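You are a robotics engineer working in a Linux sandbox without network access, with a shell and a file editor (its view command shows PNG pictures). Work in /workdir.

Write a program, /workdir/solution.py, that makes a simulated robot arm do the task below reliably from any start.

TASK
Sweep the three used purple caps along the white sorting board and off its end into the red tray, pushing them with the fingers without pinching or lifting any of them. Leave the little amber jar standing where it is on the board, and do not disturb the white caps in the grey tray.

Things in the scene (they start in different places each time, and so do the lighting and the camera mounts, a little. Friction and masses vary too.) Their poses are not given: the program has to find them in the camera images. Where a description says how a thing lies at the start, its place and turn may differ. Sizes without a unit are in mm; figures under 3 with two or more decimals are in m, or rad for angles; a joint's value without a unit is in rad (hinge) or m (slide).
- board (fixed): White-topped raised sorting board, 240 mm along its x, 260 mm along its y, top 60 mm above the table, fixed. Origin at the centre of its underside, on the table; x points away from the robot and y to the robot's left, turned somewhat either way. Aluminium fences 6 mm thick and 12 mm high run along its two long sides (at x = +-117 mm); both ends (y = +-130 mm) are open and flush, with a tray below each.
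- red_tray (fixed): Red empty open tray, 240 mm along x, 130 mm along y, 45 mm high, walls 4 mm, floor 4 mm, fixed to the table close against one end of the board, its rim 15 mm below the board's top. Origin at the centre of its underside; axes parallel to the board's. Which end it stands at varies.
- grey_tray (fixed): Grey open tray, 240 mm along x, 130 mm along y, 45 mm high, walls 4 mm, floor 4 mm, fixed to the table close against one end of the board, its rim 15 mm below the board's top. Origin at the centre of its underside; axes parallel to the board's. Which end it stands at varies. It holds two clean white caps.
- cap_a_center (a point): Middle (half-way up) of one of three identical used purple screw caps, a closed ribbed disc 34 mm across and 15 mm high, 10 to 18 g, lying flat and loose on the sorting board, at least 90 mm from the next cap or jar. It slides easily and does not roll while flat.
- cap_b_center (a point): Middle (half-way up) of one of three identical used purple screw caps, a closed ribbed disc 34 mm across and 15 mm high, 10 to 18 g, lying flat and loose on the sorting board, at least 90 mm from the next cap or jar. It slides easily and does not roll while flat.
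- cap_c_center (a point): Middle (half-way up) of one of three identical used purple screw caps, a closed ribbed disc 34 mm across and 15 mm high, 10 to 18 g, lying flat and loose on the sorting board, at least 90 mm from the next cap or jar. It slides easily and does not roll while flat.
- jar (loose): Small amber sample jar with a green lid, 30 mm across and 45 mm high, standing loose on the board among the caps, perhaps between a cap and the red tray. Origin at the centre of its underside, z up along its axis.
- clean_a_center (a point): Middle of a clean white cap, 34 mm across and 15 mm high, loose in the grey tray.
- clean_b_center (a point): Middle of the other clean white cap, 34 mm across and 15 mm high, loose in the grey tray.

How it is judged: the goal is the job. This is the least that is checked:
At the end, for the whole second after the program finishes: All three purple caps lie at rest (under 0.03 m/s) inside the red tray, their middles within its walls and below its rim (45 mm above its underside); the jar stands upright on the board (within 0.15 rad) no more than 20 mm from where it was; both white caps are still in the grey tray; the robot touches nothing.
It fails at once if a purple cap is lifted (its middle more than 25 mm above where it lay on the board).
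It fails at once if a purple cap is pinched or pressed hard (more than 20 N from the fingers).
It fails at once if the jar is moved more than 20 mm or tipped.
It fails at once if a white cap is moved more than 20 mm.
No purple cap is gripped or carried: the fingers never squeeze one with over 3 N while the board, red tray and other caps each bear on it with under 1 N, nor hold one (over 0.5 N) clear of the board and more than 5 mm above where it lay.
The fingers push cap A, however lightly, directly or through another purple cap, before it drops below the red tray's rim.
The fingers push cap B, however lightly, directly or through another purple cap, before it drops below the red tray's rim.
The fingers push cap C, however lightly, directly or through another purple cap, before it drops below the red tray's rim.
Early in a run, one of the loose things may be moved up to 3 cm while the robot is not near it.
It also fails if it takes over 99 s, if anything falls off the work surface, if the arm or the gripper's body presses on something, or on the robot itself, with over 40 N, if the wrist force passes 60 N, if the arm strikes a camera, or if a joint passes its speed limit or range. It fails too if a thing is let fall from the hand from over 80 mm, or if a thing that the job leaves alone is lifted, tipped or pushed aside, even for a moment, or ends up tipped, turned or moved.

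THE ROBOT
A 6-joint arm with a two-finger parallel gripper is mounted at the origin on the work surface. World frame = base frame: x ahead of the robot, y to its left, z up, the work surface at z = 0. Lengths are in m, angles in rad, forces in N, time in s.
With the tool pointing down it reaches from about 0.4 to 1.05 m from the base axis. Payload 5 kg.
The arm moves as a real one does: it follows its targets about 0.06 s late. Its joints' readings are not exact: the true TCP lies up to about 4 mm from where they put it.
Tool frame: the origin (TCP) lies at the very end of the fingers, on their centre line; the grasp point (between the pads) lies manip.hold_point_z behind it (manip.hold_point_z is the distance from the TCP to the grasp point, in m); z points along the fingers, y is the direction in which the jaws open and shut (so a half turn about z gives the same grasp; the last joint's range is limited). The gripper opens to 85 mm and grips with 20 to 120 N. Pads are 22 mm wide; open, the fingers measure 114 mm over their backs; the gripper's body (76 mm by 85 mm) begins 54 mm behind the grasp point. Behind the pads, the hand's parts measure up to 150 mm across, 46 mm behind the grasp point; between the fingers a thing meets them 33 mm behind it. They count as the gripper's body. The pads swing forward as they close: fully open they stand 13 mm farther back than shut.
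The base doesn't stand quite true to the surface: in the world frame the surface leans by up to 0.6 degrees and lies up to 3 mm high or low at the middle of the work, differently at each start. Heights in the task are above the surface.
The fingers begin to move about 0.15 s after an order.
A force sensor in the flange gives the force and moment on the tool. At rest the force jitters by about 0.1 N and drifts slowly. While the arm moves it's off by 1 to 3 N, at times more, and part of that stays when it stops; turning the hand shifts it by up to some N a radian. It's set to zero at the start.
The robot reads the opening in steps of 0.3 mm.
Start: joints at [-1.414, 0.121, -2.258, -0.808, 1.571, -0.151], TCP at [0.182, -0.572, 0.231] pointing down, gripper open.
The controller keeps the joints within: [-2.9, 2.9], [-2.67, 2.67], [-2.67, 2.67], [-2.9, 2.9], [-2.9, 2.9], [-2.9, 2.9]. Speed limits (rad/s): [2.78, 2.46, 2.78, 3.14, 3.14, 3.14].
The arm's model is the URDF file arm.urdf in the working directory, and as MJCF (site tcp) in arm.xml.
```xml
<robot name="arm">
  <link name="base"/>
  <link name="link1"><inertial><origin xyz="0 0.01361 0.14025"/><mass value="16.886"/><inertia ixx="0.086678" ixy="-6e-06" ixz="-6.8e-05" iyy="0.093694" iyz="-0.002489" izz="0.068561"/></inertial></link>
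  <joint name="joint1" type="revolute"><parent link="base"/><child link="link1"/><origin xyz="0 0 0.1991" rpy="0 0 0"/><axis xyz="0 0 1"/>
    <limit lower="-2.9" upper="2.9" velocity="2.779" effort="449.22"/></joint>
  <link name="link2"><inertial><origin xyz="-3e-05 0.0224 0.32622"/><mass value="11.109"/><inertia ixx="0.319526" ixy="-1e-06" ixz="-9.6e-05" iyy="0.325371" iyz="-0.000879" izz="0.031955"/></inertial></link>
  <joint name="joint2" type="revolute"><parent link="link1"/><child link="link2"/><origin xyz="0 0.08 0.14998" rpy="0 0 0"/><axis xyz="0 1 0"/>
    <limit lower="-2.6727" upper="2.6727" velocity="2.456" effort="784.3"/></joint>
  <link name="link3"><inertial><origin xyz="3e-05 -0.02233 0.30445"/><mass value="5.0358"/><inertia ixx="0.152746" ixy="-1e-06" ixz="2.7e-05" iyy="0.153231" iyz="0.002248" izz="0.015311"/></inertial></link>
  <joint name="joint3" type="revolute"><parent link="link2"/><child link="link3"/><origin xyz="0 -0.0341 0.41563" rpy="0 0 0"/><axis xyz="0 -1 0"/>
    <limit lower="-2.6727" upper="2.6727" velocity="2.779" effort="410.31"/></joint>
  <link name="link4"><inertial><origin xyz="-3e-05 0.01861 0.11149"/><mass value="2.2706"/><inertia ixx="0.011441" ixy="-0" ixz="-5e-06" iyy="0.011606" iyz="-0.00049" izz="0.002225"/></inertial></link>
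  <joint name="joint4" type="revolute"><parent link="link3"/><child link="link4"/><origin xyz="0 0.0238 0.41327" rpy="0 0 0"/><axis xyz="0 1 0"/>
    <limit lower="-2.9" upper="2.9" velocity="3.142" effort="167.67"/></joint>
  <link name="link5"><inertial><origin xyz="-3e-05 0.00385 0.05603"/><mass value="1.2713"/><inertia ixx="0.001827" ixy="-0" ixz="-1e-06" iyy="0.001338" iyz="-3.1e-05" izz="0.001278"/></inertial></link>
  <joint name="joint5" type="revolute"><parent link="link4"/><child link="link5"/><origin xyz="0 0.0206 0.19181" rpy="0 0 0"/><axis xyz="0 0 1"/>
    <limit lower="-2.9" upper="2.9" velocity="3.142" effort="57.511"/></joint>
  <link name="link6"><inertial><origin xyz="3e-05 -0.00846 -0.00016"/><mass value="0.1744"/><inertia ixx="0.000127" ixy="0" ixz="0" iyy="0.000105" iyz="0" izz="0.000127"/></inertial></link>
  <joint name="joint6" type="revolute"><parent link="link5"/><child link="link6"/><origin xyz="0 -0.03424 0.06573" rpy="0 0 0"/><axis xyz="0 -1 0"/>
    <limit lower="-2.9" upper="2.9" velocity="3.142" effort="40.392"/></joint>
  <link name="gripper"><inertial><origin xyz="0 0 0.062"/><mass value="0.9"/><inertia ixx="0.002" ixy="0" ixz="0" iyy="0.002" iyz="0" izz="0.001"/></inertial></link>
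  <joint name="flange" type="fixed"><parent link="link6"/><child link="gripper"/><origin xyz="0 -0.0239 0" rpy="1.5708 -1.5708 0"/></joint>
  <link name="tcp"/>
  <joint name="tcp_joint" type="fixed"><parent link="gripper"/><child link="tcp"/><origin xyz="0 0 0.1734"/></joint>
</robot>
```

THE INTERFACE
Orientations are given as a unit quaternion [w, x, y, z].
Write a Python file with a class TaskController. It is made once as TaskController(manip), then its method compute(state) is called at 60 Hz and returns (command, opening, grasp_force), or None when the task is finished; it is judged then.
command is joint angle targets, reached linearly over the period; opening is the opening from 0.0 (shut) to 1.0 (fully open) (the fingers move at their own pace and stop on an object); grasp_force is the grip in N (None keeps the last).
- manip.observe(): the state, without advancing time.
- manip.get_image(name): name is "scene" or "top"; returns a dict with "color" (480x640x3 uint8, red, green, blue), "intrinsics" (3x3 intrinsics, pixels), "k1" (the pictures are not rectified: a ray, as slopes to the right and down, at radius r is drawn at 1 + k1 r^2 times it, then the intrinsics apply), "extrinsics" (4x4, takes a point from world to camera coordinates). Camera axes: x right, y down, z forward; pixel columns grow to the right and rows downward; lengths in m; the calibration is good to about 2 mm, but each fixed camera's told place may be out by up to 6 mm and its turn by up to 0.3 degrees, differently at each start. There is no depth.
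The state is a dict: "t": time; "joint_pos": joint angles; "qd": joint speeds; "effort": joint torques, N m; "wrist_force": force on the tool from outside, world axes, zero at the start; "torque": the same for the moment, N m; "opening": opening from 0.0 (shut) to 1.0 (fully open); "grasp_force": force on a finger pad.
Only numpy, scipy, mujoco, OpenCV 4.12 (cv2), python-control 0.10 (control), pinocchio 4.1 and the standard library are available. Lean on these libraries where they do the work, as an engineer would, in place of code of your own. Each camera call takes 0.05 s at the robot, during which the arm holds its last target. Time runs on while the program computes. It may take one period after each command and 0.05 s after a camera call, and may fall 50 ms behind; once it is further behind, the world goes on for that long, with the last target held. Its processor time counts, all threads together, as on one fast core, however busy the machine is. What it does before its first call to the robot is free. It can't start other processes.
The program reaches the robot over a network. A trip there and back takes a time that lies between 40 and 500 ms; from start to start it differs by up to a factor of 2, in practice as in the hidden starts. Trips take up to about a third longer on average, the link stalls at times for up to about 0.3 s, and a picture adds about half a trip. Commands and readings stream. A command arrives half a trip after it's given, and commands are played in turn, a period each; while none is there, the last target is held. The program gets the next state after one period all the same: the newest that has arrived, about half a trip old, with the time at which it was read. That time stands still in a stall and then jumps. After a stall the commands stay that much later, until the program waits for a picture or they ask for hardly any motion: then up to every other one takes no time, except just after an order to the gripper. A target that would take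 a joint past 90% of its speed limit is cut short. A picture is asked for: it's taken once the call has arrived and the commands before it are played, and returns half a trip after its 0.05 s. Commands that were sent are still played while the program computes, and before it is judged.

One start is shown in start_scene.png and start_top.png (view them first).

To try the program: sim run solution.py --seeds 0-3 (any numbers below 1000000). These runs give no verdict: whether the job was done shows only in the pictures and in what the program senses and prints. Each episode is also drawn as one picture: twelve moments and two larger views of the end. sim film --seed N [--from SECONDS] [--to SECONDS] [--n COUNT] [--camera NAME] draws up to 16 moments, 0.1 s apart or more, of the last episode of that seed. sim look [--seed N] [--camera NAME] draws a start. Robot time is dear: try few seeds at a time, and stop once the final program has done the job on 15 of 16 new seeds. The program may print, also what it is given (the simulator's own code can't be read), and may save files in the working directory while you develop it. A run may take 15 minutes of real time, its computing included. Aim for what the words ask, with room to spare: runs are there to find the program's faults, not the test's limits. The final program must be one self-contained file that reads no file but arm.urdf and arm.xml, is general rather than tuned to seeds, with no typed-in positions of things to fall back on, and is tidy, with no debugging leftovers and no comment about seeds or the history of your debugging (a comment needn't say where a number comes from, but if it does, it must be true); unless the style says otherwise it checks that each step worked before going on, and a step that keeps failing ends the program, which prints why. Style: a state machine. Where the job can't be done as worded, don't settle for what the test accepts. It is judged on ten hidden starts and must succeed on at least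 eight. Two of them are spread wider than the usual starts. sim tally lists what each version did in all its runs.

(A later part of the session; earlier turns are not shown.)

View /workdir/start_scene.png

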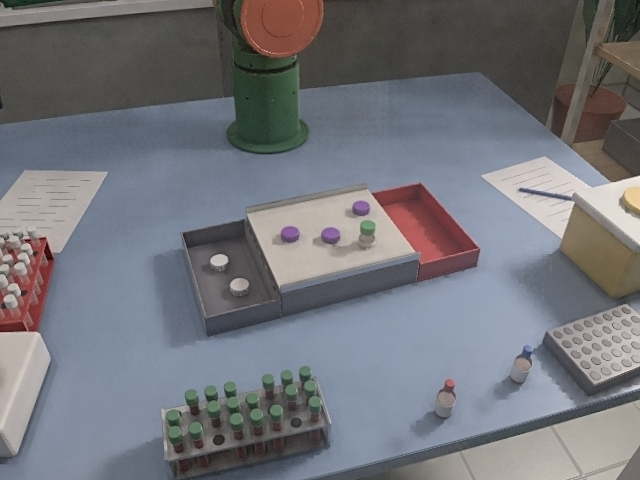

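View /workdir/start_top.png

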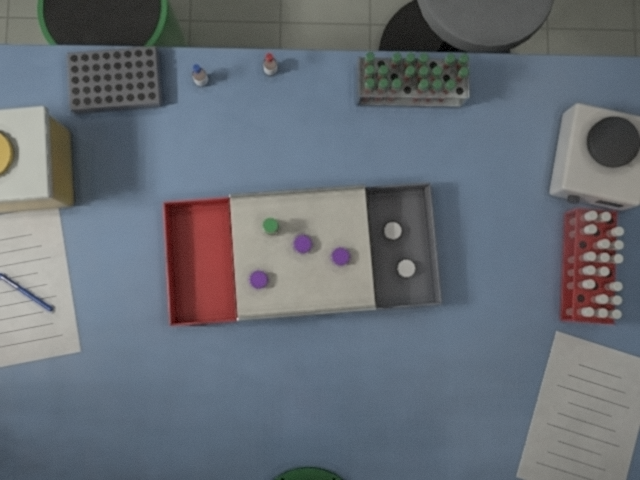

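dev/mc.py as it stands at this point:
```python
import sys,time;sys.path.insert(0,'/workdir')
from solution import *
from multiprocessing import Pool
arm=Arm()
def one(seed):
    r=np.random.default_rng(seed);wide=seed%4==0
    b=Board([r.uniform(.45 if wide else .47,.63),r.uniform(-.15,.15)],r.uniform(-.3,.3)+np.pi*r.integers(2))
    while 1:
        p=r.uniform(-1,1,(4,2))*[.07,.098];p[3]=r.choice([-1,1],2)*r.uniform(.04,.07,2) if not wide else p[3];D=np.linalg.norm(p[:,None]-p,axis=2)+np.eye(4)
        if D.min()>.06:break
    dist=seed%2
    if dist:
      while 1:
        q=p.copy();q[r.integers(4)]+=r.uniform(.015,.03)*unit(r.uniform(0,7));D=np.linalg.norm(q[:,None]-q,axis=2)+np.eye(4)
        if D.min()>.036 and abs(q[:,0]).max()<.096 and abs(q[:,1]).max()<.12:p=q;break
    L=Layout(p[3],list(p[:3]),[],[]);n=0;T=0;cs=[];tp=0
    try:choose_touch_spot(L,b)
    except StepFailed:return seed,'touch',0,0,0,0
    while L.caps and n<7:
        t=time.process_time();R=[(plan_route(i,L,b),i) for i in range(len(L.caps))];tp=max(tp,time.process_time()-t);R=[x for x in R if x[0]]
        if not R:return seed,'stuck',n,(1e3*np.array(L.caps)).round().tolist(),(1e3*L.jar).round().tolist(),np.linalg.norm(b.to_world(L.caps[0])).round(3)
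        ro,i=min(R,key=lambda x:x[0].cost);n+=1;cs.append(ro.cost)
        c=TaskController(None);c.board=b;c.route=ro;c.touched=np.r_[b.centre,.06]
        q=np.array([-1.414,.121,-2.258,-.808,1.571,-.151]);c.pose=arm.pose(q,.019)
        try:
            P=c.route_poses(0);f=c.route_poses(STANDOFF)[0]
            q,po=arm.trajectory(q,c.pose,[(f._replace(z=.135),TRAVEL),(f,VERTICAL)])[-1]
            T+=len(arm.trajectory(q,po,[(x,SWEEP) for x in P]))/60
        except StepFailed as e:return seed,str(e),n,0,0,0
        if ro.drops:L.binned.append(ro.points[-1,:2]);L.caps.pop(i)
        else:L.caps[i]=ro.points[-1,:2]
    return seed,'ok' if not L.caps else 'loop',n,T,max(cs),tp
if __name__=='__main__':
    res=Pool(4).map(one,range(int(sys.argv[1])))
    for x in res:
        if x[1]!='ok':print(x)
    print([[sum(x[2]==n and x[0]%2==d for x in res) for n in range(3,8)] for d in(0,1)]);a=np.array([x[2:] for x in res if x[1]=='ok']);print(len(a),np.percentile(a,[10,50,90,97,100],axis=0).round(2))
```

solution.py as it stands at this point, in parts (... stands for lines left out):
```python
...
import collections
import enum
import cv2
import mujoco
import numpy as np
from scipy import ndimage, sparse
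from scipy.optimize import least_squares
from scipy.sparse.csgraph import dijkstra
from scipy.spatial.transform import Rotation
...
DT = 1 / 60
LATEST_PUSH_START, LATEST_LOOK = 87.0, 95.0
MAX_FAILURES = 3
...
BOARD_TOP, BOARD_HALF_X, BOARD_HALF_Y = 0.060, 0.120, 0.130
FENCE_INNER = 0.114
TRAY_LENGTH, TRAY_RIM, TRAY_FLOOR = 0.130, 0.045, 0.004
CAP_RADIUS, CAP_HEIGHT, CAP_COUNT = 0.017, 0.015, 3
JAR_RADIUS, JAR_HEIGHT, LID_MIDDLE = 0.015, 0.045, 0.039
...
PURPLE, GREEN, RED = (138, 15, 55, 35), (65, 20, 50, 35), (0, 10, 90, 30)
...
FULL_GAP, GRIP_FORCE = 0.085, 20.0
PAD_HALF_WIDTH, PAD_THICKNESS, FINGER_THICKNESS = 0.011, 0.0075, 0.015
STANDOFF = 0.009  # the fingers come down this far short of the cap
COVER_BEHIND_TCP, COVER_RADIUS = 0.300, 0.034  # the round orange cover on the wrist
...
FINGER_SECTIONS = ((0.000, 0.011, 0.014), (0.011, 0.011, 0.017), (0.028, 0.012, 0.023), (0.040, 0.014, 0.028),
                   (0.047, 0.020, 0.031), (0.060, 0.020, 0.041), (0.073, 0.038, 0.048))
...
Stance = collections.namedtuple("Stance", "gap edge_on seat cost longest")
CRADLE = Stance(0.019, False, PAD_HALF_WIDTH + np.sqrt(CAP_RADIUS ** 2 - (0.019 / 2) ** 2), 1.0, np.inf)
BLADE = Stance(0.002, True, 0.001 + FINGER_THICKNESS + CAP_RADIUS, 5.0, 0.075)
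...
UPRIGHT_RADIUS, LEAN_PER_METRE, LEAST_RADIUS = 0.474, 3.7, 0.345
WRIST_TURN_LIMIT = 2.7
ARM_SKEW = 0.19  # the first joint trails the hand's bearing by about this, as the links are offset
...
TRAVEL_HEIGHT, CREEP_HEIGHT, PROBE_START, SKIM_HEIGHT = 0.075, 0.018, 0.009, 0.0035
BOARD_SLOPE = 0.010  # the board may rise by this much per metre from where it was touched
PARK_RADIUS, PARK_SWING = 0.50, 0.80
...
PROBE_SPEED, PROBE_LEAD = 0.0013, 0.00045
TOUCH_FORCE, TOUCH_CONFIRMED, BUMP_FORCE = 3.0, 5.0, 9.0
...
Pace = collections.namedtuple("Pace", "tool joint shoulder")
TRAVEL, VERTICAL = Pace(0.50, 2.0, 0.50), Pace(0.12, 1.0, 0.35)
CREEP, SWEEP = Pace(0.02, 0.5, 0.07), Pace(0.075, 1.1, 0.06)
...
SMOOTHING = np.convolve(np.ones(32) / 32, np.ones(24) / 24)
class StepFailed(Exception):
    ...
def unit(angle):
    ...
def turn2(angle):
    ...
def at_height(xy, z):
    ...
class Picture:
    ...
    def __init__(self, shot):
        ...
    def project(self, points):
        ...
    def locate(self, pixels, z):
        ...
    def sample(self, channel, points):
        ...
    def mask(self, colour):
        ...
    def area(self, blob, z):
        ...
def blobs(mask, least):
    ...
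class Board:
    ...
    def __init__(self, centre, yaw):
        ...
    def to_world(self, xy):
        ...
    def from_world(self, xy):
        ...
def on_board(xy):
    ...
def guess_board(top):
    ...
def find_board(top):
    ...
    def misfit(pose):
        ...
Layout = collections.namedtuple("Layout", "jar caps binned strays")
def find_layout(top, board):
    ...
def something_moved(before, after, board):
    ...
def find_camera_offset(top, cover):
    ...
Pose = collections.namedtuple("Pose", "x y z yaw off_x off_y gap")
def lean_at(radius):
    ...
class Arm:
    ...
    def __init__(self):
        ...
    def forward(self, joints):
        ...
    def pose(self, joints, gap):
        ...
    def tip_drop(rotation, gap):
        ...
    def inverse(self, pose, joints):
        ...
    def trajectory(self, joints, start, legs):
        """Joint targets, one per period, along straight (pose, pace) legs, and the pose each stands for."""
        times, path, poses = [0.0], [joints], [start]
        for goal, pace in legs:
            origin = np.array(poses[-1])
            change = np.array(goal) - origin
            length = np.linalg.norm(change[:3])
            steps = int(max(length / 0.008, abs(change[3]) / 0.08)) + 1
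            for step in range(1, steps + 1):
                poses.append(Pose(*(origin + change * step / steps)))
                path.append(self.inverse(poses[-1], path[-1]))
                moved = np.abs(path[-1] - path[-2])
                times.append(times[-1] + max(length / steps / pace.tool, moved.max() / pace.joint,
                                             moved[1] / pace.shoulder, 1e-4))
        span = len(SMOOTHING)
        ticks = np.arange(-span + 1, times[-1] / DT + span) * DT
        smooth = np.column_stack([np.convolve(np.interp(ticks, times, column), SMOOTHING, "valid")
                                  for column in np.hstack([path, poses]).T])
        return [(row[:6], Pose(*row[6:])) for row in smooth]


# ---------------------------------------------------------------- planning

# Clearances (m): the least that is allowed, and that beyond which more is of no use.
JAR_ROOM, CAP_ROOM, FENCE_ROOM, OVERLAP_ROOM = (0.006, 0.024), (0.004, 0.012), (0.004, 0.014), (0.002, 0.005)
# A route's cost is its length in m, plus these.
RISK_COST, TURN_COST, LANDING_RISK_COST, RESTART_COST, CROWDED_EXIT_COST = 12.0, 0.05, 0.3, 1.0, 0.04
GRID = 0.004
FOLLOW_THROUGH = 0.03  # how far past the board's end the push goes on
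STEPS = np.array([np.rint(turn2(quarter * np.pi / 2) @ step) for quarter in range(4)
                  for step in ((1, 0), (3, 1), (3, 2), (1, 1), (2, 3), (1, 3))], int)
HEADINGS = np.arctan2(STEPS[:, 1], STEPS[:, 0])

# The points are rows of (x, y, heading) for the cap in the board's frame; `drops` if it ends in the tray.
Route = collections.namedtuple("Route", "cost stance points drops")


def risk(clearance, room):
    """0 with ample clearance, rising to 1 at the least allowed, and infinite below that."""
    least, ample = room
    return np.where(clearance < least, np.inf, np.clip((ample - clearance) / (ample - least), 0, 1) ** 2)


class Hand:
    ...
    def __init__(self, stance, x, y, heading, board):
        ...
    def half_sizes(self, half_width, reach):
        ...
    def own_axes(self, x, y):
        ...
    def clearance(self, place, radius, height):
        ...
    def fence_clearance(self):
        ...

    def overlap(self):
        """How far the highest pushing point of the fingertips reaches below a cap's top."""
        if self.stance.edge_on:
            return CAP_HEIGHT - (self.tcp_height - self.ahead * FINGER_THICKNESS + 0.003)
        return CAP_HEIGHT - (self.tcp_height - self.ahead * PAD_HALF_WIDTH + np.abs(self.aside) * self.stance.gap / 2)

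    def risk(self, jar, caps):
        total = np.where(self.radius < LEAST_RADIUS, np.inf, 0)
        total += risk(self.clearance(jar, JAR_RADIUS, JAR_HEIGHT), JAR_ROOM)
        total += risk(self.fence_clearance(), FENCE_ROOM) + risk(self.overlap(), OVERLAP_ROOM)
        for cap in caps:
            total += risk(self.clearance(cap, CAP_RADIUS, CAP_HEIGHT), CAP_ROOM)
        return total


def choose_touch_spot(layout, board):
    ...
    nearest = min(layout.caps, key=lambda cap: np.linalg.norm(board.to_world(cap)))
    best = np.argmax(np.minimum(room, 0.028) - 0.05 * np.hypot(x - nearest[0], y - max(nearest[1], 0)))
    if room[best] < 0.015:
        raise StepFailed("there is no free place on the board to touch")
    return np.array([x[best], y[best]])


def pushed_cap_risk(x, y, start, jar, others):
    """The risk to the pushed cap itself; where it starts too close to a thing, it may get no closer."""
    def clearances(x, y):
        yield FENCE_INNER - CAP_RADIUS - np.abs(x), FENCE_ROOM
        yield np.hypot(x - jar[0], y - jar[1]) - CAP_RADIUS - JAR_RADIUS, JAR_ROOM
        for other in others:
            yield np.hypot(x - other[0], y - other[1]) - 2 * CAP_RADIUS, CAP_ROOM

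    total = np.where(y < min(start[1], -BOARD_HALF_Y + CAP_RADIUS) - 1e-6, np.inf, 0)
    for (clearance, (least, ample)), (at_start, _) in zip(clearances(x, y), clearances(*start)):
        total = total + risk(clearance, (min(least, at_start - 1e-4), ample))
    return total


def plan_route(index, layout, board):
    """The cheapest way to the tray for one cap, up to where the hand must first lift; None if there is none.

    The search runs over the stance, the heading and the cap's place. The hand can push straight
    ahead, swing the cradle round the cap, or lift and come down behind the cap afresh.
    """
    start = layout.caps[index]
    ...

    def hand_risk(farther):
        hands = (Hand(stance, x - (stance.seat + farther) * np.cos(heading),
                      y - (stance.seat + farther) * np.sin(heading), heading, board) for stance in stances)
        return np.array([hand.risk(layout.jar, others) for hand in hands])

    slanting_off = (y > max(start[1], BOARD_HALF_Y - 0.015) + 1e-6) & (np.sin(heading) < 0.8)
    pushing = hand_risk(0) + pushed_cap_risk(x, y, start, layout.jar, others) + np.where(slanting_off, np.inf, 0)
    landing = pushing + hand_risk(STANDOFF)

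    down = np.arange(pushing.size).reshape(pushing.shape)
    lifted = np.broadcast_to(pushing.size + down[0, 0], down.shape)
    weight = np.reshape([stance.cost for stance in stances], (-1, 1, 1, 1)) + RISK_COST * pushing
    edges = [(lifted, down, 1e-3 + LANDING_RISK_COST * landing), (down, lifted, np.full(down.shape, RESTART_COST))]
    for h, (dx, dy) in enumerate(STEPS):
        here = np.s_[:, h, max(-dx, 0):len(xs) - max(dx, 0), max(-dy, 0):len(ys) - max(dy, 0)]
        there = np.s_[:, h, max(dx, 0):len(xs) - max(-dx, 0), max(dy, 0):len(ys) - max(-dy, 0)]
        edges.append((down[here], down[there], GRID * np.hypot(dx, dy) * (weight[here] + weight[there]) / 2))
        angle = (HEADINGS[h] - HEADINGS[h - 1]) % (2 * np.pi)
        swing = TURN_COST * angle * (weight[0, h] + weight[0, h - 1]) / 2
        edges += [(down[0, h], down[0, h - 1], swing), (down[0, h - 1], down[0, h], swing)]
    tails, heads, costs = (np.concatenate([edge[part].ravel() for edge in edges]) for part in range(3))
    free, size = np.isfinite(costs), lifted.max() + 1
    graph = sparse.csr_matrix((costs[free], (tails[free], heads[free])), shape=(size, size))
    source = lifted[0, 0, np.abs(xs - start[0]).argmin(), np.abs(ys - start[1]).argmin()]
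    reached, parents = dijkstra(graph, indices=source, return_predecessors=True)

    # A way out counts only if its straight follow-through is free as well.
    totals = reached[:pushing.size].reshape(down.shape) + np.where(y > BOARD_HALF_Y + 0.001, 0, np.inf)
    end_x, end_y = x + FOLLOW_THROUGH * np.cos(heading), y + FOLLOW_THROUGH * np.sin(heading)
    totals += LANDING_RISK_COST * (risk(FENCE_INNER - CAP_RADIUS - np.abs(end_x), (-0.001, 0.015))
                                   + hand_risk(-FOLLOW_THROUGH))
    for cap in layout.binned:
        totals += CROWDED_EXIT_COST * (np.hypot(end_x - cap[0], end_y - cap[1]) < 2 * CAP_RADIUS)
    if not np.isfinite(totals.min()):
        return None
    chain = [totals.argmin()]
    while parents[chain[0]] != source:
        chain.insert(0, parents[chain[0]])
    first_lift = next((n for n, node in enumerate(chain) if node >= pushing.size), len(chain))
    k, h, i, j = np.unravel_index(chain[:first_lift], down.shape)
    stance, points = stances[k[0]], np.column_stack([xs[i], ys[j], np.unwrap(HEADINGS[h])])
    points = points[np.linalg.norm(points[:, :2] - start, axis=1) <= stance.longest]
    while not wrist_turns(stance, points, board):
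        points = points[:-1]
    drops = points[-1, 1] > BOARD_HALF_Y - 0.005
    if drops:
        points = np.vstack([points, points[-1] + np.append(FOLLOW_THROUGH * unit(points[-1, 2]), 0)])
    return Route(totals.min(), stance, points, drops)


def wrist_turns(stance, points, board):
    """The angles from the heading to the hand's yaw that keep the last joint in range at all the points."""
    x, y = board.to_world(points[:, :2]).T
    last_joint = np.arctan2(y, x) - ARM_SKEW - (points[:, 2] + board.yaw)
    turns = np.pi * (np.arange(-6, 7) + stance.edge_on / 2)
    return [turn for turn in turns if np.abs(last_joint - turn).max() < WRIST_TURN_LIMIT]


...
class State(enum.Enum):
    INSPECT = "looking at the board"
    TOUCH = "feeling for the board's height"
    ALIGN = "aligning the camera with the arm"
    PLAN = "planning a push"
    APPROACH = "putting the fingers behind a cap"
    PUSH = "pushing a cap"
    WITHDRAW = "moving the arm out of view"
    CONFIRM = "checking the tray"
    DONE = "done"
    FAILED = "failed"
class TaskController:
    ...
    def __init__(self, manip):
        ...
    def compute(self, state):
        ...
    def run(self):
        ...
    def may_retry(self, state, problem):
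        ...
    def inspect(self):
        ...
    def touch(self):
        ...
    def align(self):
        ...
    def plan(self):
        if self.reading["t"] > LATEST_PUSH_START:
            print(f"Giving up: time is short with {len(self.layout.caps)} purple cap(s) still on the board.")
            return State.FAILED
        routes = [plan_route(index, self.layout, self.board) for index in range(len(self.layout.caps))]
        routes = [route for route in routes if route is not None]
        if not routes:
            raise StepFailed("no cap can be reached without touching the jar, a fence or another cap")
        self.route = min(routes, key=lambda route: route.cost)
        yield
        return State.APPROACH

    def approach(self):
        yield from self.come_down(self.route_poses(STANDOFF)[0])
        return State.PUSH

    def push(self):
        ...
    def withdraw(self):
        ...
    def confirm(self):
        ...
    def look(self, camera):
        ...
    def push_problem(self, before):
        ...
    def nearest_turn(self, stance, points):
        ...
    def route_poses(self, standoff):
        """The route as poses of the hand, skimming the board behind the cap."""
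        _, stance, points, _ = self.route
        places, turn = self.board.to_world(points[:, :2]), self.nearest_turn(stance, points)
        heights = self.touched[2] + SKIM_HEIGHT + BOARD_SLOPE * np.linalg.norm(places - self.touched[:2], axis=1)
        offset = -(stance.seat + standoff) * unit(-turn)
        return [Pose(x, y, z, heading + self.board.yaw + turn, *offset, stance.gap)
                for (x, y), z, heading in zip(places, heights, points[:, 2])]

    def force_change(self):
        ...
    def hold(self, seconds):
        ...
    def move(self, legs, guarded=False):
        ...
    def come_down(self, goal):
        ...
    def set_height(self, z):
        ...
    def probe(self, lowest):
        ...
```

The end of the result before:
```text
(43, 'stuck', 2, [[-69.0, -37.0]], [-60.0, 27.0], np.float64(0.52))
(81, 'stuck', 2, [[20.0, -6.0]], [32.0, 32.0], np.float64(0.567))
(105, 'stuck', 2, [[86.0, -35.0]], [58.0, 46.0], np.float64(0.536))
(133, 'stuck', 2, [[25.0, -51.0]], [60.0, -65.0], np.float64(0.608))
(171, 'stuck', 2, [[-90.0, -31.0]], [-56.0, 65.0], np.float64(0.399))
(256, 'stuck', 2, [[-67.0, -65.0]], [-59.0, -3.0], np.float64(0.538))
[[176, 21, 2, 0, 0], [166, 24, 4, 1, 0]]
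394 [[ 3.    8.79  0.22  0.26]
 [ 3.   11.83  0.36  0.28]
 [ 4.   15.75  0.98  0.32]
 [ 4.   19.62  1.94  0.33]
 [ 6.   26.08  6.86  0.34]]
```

```bash
cd /workdir; python - <<'E'
s=open('solution.py').read()
def rep(a,b,n=1):
    global s
    assert s.count(a)==n,(a,s.count(a)); s=s.replace(a,b)
rep("((1, 0), (3, 1), (3, 2), (1, 1), (2, 3), (1, 3))","((1, 0), (4, 1), (2, 1), (3, 2), (1, 1), (2, 3), (1, 2), (1, 4))")
rep("# A route's cost is","# Shares of the least clearances and of the standoff; the second serves only if the first leaves no route.\nMARGINS = 1.0, 0.6\n# A route's cost is")
rep('"cost stance points drops"','"cost stance standoff points drops"')
rep('''def risk(clearance, room):''','''def risk(clearance, room, margin=1.0):''')
rep("    least, ample = room\n","    least, ample = margin * room[0], room[1]\n")
rep("def risk(self, jar, caps):","def risk(self, jar, caps, margin):")
rep("JAR_HEIGHT), JAR_ROOM)","JAR_HEIGHT), JAR_ROOM, margin)")
rep("risk(self.fence_clearance(), FENCE_ROOM)","risk(self.fence_clearance(), FENCE_ROOM, margin)")
rep("CAP_HEIGHT), CAP_ROOM)","CAP_HEIGHT), CAP_ROOM, margin)")
rep("def pushed_cap_risk(x, y, start, jar, others):","def pushed_cap_risk(x, y, start, jar, others, margin):")
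rep("min(least, at_start","min(margin * least, at_start")
rep("def plan_route(index, layout, board):","def plan_route(index, layout, board, margin):")
rep("hand.risk(layout.jar, others)","hand.risk(layout.jar, others, margin)")
rep("pushing = hand_risk(0) + pushed_cap_risk(x, y, start, layout.jar, others) + np.where(slanting_off, np.inf, 0)","pushing = hand_risk(0) + pushed_cap_risk(x, y, start, layout.jar, others, margin)\n    pushing += np.where(slanting_off, np.inf, 0)")
rep("hand_risk(STANDOFF)","hand_risk(margin * STANDOFF)")
rep("Route(totals.min(), stance, points, drops)","Route(totals.min(), stance, margin * STANDOFF, points, drops)")
rep('''def wrist_turns(''','''def choose_route(layout, board):
    """The route of the cap that is easiest to clear."""
    for margin in MARGINS:
        routes = [plan_route(index, layout, board, margin) for index in range(len(layout.caps))]
        if any(routes):
            return min(filter(None, routes), key=lambda route: route.cost)
    raise StepFailed("no cap can be reached without touching the jar, a fence or another cap")


def wrist_turns(''')
i=s.index("        routes = [plan_route(index, self.layout");j=s.index("        yield\n        return State.APPROACH")
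s=s[:i]+"        self.route = choose_route(self.layout, self.board)\n"+s[j:]
rep("self.route_poses(STANDOFF)","self.route_poses(self.route.standoff)")
rep("_, stance, points, _ = self.route","stance, points = self.route.stance, self.route.points")
open('solution.py','w').write(s)
m=open('dev/mc.py').read()
m=m.replace("R=[(plan_route(i,L,b),i) for i in range(len(L.caps))];tp=max(tp,time.process_time()-t);R=[x for x in R if x[0]]\n        if not R:return","\n        try:ro=choose_route(L,b);tp=max(tp,time.process_time()-t)\n        except StepFailed:return")
m=m.replace("ro,i=min(R,key=lambda x:x[0].cost);","i=np.linalg.norm(np.array(L.caps)-ro.points[0,:2],axis=1).argmin();")
open('dev/mc.py','w').write(m)
E
OMP_NUM_THREADS=1 OPENBLAS_NUM_THREADS=1 python dev/mc.py 600
cat > dev/tail.py <<'E'

import pickle
Base=TaskController
class TaskController(Base):
    def __init__(s,m):
        Base.__init__(s,m);s.log=[];s.ims=[];s.id=None;s.cur=None
        for k,h in list(s.handlers.items()): s.handlers[k]=s.wrap(k,h)
    def wrap(s,k,h):
        def f():
            s.cur=k;t=s.reading['t']
            r=yield from h()
            mm=lambda a:(np.array(a)*1e3).round().astype(int).tolist()
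            x=''
            if k==State.INSPECT:x=f'jar {mm(s.layout.jar)} caps {mm(s.layout.caps)} bin {mm(s.layout.binned)}'
            if k==State.ALIGN:x=f'board {mm(s.board.centre)} {s.board.yaw:.2f} off {((s.seen_board.centre-s.board.centre)*1e3).round(1)} touch {(s.touched*1e3).round(1)} id {s.id}'
            if k==State.PLAN:
                p=s.route.points;keep=np.r_[True,abs(np.diff(p[:,2],2))>1e-6,True] if len(p)>2 else slice(None)
                x=f'cost {s.route.cost:.2f} blade {s.route.stance.edge_on} so {s.route.standoff:.4f} {(p[keep]*[1e3,1e3,57.3]).round().astype(int).tolist()}'
            if x:print(f'{t:.1f} {k.name} {x}')
            pickle.dump((s.log,s.ims,s.touched,s.board and (s.board.centre,s.board.yaw)),open(f'/workdir/dev/run_{s.id}.pkl','wb')) if k in(State.CONFIRM,) else None
            return r
        return f
    def look(s,c):
        d=s.manip.get_image(c);s.ims.append((c,s.reading['t'],s.cur.name,d,s.manip.observe()['joint_pos']))
        if s.id is None:s.id=int(d['color'].sum())%100000
        return Picture(d)
    def compute(s,st):
        r=Base.compute(s,st)
        if r is not None:s.log.append((st['t'],s.cur.name,np.array(st['joint_pos']),r[0],np.array(st['wrist_force']),s.pose.gap,st['opening'],st['grasp_force']))
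        return r
E
cat solution.py dev/tail.py > dev/logged.py; sim run dev/logged.py --seeds 0-1
```

```text
(171, 'stuck', 2, [[-90.0, -31.0]], [-56.0, 65.0], np.float64(0.399))
(547, 'the wrist cannot turn far enough', 3, 0, 0, 0)
[[268, 30, 2, 0, 0], [246, 42, 10, 1, 0]]
598 [[ 3.    8.89  0.21  0.36]
 [ 3.   11.8   0.35  0.38]
 [ 4.   16.1   1.04  0.41]
 [ 4.   20.14  2.33  0.43]
 [ 6.   25.3   6.86  0.47]]
seed 0: ran (74.33 s, 0.96 s of it while the program computed)
  peaks (forces smoothed over 0.04 s; joint_speed as a share of its limit): {'wrist_N': 10.3, 'joint_speed': 0.54}
  printed:
    0.0 INSPECT jar [-52, 49] caps [[-13, -68], [59, -71], [65, -3]] bin []
    18.1 ALIGN board [489, -41] 2.90 off [1. 3.] touch [408.8 -95.5  59.5] id 47601
    22.2 INSPECT jar [-52, 49] caps [[-13, -69], [59, -71], [65, -3]] bin []
    22.3 PLAN cost 0.20 blade False so 0.0090 [[65, -3, 27], [73, 1, 27], [73, 1, 34], [73, 1, 56], [73, 1, 63], [73, 1, 76], [73, 1, 90], [73, 163, 90]]
    38.4 INSPECT jar [-52, 49] caps [[-13, -68], [59, -71]] bin [[70, 152]]
    38.4 PLAN cost 0.22 blade False so 0.0090 [[59, -71, 90], [59, 69, 90], [59, 69, 104], [36, 162, 104]]
    54.7 INSPECT jar [-52, 49] caps [[-13, -69]] bin [[8, 148], [79, 152]]
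    54.7 PLAN cost 0.25 blade False so 0.0090 [[-13, -69, 56], [11, -33, 56], [11, -33, 63], [43, 31, 63], [43, 31, 76], [47, 47, 76], [47, 47, 90], [47, 165, 90]]
    70.5 INSPECT jar [-52, 49] caps [] bin [[6, 148], [41, 178], [81, 152]]
    Done: the board is clear and 3 of 3 purple caps are seen at rest in the red tray.
seed 1: ran (75.06 s, 0.83 s of it while the program computed)
  peaks (forces smoothed over 0.04 s; joint_speed as a share of its limit): {'wrist_N': 12.3, 'joint_speed': 0.47}
  printed:
    0.0 INSPECT jar [-53, -59] caps [[-42, 87], [23, 92], [60, -81]] bin []
    25.7 ALIGN board [487, 129] 3.37 off [-6.2  6.4] touch [422.1 121.6  58.1] id 45060
    30.2 INSPECT jar [-53, -59] caps [[-42, 87], [23, 91], [60, -80]] bin []
    30.3 PLAN cost 0.04 blade False so 0.0090 [[23, 91, 90], [23, 161, 90]]
    43.2 INSPECT jar [-53, -59] caps [[-42, 87], [60, -80]] bin [[20, 177]]
    43.2 PLAN cost 0.05 blade False so 0.0090 [[-42, 87, 90], [-42, 161, 90]]
    55.0 INSPECT jar [-53, -59] caps [[60, -80]] bin [[-45, 187], [20, 177]]
    55.0 PLAN cost 0.21 blade False so 0.0090 [[60, -80, 90], [60, 162, 90]]
    70.5 INSPECT jar [-53, -59] caps [] bin [[-45, 187], [20, 177], [55, 153]]
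    Done: the board is clear and 3 of 3 purple caps are seen at rest in the red tray.
seed 0 drawn, picture: /workdir/pics/film_8_0.png
seed 1 drawn, picture: /workdir/pics/film_8_1.png
2 run
```

View /workdir/pics/film_8_0.png

```bash
cd /workdir; sim film --seed 0 --from 59 --to 65.5 --n 12; cat > dev/an.py <<'E'
import sys,pickle,itertools;sys.path.insert(0,'/workdir')
from solution import *
arm=Arm()
for id in sys.argv[1:]:
    log,ims,touched,b=pickle.load(open(f'dev/run_{id}.pkl','rb'));print(id)
    for k,g in itertools.groupby(log,key=lambda r:r[1]):
        g=list(g);z=np.array([arm.pose(r[2],r[5]).z for r in g])-touched[2];zc=np.array([arm.pose(r[3],r[5]).z for r in g])-touched[2]
        F=np.array([r[4] for r in g]);dF=max(np.linalg.norm(F[i]-np.median(F[max(0,i-59):i+1],0)) for i in range(len(F)))
        t=np.array([r[0] for r in g])
        print(f'  {k:9s}{g[0][0]:5.1f} n={len(g)/60:5.2f} z {z.min()*1e3:5.1f}..{z.max()*1e3:5.1f} cmd {zc.min()*1e3:5.1f}..{zc.max()*1e3:5.1f} dF {dF:4.1f} q3 {min(r[2][2] for r in g):.3f} grip {max(r[7] for r in g):.2f} gap {g[-1][6]*85:.1f}')
E
python dev/an.py 47601 45060
```

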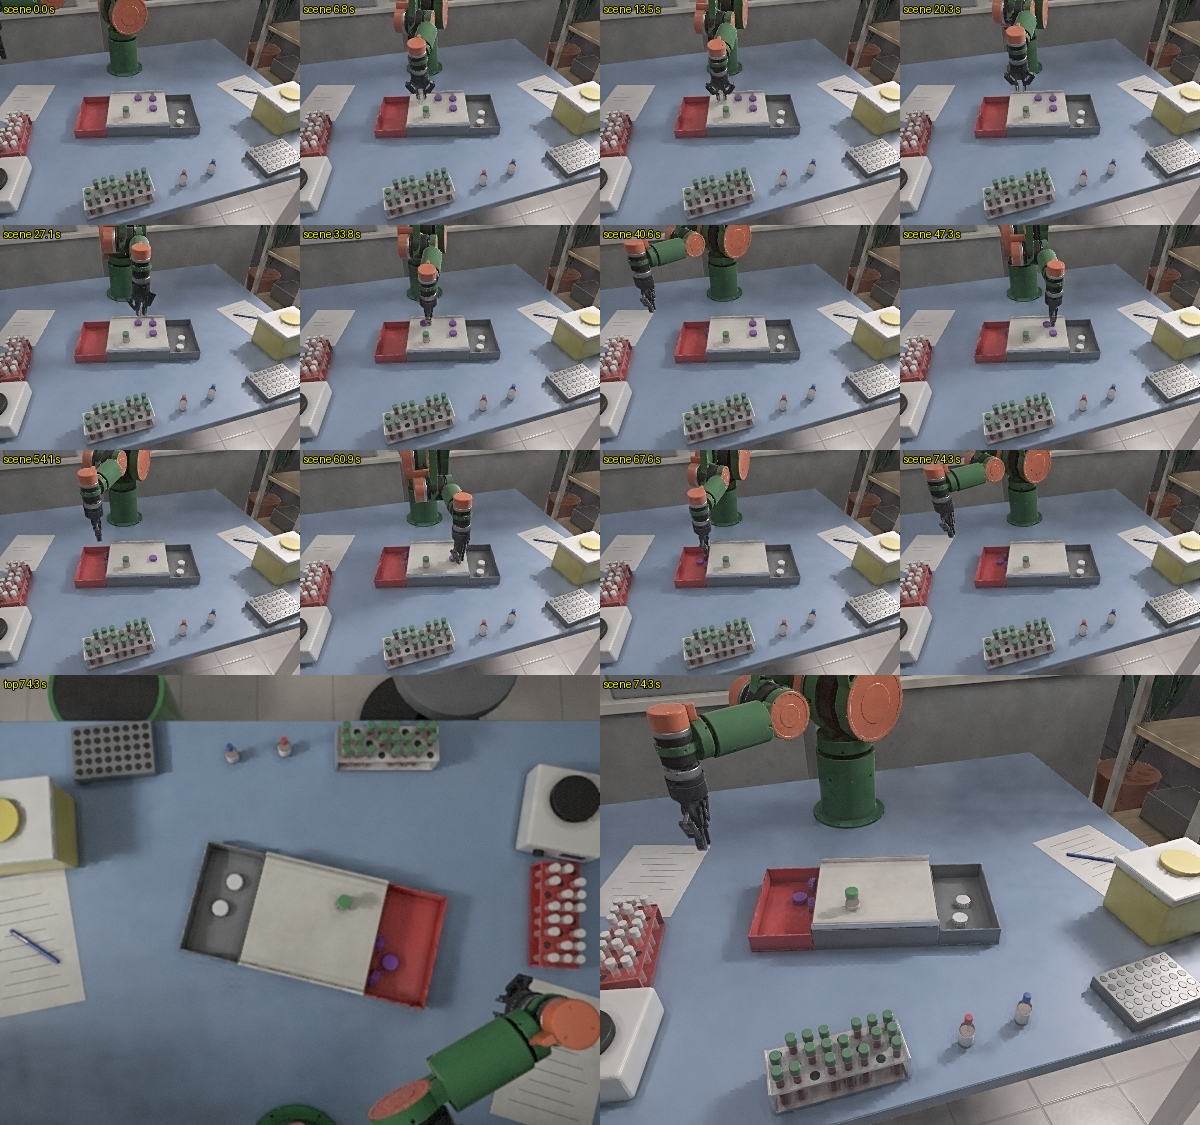

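```text
picture: /workdir/pics/part_1_0.png
47601
  INSPECT    0.0 n= 0.05 z 171.6..171.6 cmd 171.6..171.6 dF  0.0 q3 -2.258 grip 0.00 gap 85.1
  TOUCH      0.0 n=16.35 z  -0.2..171.9 cmd  -0.4..171.6 dF  8.5 q3 -2.643 grip 5.11 gap 18.9
  ALIGN     18.1 n= 0.02 z   0.2..  0.2 cmd   2.0..  2.0 dF  0.0 q3 -2.642 grip 0.11 gap 18.9
  WITHDRAW  18.7 n= 3.55 z   1.8.. 78.9 cmd   2.0.. 75.7 dF  4.6 q3 -2.642 grip 0.00 gap 18.9
  INSPECT   22.2 n= 0.05 z  74.1.. 74.2 cmd  75.5.. 75.5 dF  1.0 q3 -2.597 grip 0.00 gap 18.9
  PLAN      22.3 n= 0.02 z  74.0.. 74.0 cmd  75.5.. 75.5 dF  0.0 q3 -2.590 grip 0.00 gap 18.9
  APPROACH  24.0 n= 4.50 z   8.0.. 78.8 cmd   4.2.. 75.7 dF  5.6 q3 -2.637 grip 0.00 gap 18.9
  PUSH      29.2 n= 5.82 z   3.3..  7.7 cmd   3.6..  4.4 dF  5.2 q3 -2.643 grip 0.03 gap 18.9
  WITHDRAW  35.0 n= 3.38 z   4.1.. 78.2 cmd   4.4.. 75.7 dF  3.2 q3 -2.643 grip 0.00 gap 18.9
  INSPECT   38.4 n= 0.05 z  73.1.. 73.3 cmd  75.5.. 75.5 dF  0.7 q3 -2.595 grip 0.00 gap 18.9
  PLAN      38.4 n= 0.02 z  73.1.. 73.1 cmd  75.5.. 75.5 dF  0.0 q3 -2.590 grip 0.00 gap 18.9
  APPROACH  39.9 n= 4.80 z   6.8.. 79.5 cmd   4.9.. 75.7 dF  4.6 q3 -2.636 grip 0.00 gap 18.9
  PUSH      45.3 n= 5.98 z   3.3..  6.7 cmd   3.6..  4.9 dF  2.7 q3 -2.643 grip 0.08 gap 18.9
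  WITHDRAW  51.3 n= 3.33 z   4.0.. 77.3 cmd   4.4.. 75.7 dF  4.1 q3 -2.641 grip 0.00 gap 18.9
  INSPECT   54.7 n= 0.05 z  74.2.. 74.5 cmd  75.5.. 75.5 dF  1.1 q3 -2.593 grip 0.00 gap 18.9
  PLAN      54.7 n= 0.02 z  74.1.. 74.1 cmd  75.5.. 75.5 dF  0.0 q3 -2.587 grip 0.00 gap 18.9
  APPROACH  56.1 n= 4.13 z   6.7.. 77.6 cmd   5.1.. 76.0 dF  5.1 q3 -2.627 grip 0.00 gap 18.9
  PUSH      60.9 n= 6.35 z   3.2..  6.5 cmd   3.7..  5.1 dF  2.5 q3 -2.640 grip 0.04 gap 18.9
  WITHDRAW  67.2 n= 3.32 z   3.9.. 77.7 cmd   4.5.. 75.7 dF  4.8 q3 -2.640 grip 0.00 gap 18.9
  INSPECT   70.5 n= 0.05 z  74.5.. 74.9 cmd  75.5.. 75.5 dF  1.3 q3 -2.594 grip 0.00 gap 18.9
  CONFIRM   70.6 n= 0.40 z  74.4.. 75.5 cmd  75.5.. 75.5 dF  0.4 q3 -2.588 grip 0.00 gap 18.9
45060
  INSPECT    0.0 n= 0.05 z 173.1..173.1 cmd 173.1..173.1 dF  0.0 q3 -2.258 grip 0.00 gap 85.1
  TOUCH      0.0 n=23.37 z  -0.1..173.4 cmd  -0.4..173.1 dF 11.1 q3 -2.642 grip 5.89 gap 18.9
  ALIGN     25.7 n= 0.02 z  -0.1.. -0.1 cmd   2.0..  2.0 dF  0.0 q3 -2.638 grip 5.43 gap 18.9
  WITHDRAW  26.5 n= 3.70 z   1.7.. 80.5 cmd   2.0.. 77.2 dF  3.3 q3 -2.642 grip 0.00 gap 18.9
  INSPECT   30.2 n= 0.05 z  77.0.. 77.4 cmd  76.9.. 76.9 dF  1.6 q3 -2.611 grip 0.00 gap 18.9
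  PLAN      30.3 n= 0.02 z  76.8.. 76.8 cmd  76.9.. 76.9 dF  0.0 q3 -2.606 grip 0.00 gap 18.9
  APPROACH  32.4 n= 4.75 z   7.3.. 81.1 cmd   4.6.. 77.2 dF  7.1 q3 -2.628 grip 0.00 gap 18.9
  PUSH      38.1 n= 1.87 z   4.5..  7.1 cmd   4.6..  5.2 dF  3.1 q3 -2.598 grip 0.04 gap 18.9
  WITHDRAW  40.0 n= 3.23 z   4.9.. 76.9 cmd   5.2.. 77.0 dF  3.1 q3 -2.599 grip 0.00 gap 18.9
  INSPECT   43.2 n= 0.05 z  76.9.. 77.0 cmd  76.9.. 76.9 dF  1.2 q3 -2.599 grip 0.00 gap 18.9
  PLAN      43.2 n= 0.02 z  77.0.. 77.0 cmd  76.9.. 76.9 dF  0.0 q3 -2.597 grip 0.00 gap 18.9
  APPROACH  45.2 n= 3.85 z   9.6.. 77.6 cmd   4.9.. 77.1 dF  4.7 q3 -2.580 grip 0.00 gap 18.9
  PUSH      50.0 n= 1.93 z   5.1..  9.3 cmd   4.9..  5.5 dF  2.6 q3 -2.436 grip 0.10 gap 18.9
  WITHDRAW  51.9 n= 3.10 z   5.2.. 77.1 cmd   5.5.. 77.1 dF  3.2 q3 -2.546 grip 0.00 gap 18.9
  INSPECT   55.0 n= 0.05 z  77.2.. 77.2 cmd  76.9.. 76.9 dF  1.8 q3 -2.554 grip 0.00 gap 18.9
  PLAN      55.0 n= 0.02 z  77.2.. 77.2 cmd  76.9.. 76.9 dF  0.0 q3 -2.556 grip 0.00 gap 18.9
  APPROACH  56.9 n= 4.83 z   6.9.. 81.2 cmd   4.2.. 77.2 dF  4.8 q3 -2.637 grip 0.00 gap 18.9
  PUSH      62.6 n= 4.58 z   3.6..  6.6 cmd   3.6..  5.2 dF  2.6 q3 -2.638 grip 0.06 gap 18.9
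  WITHDRAW  67.2 n= 3.32 z   4.9.. 78.8 cmd   5.2.. 77.2 dF  3.7 q3 -2.638 grip 0.00 gap 18.9
  INSPECT   70.5 n= 0.05 z  78.2.. 78.4 cmd  76.9.. 76.9 dF  1.5 q3 -2.614 grip 0.00 gap 18.9
  CONFIRM   70.5 n= 0.40 z  76.9.. 78.1 cmd  76.9.. 76.9 dF  1.0 q3 -2.608 grip 0.00 gap 18.9
```

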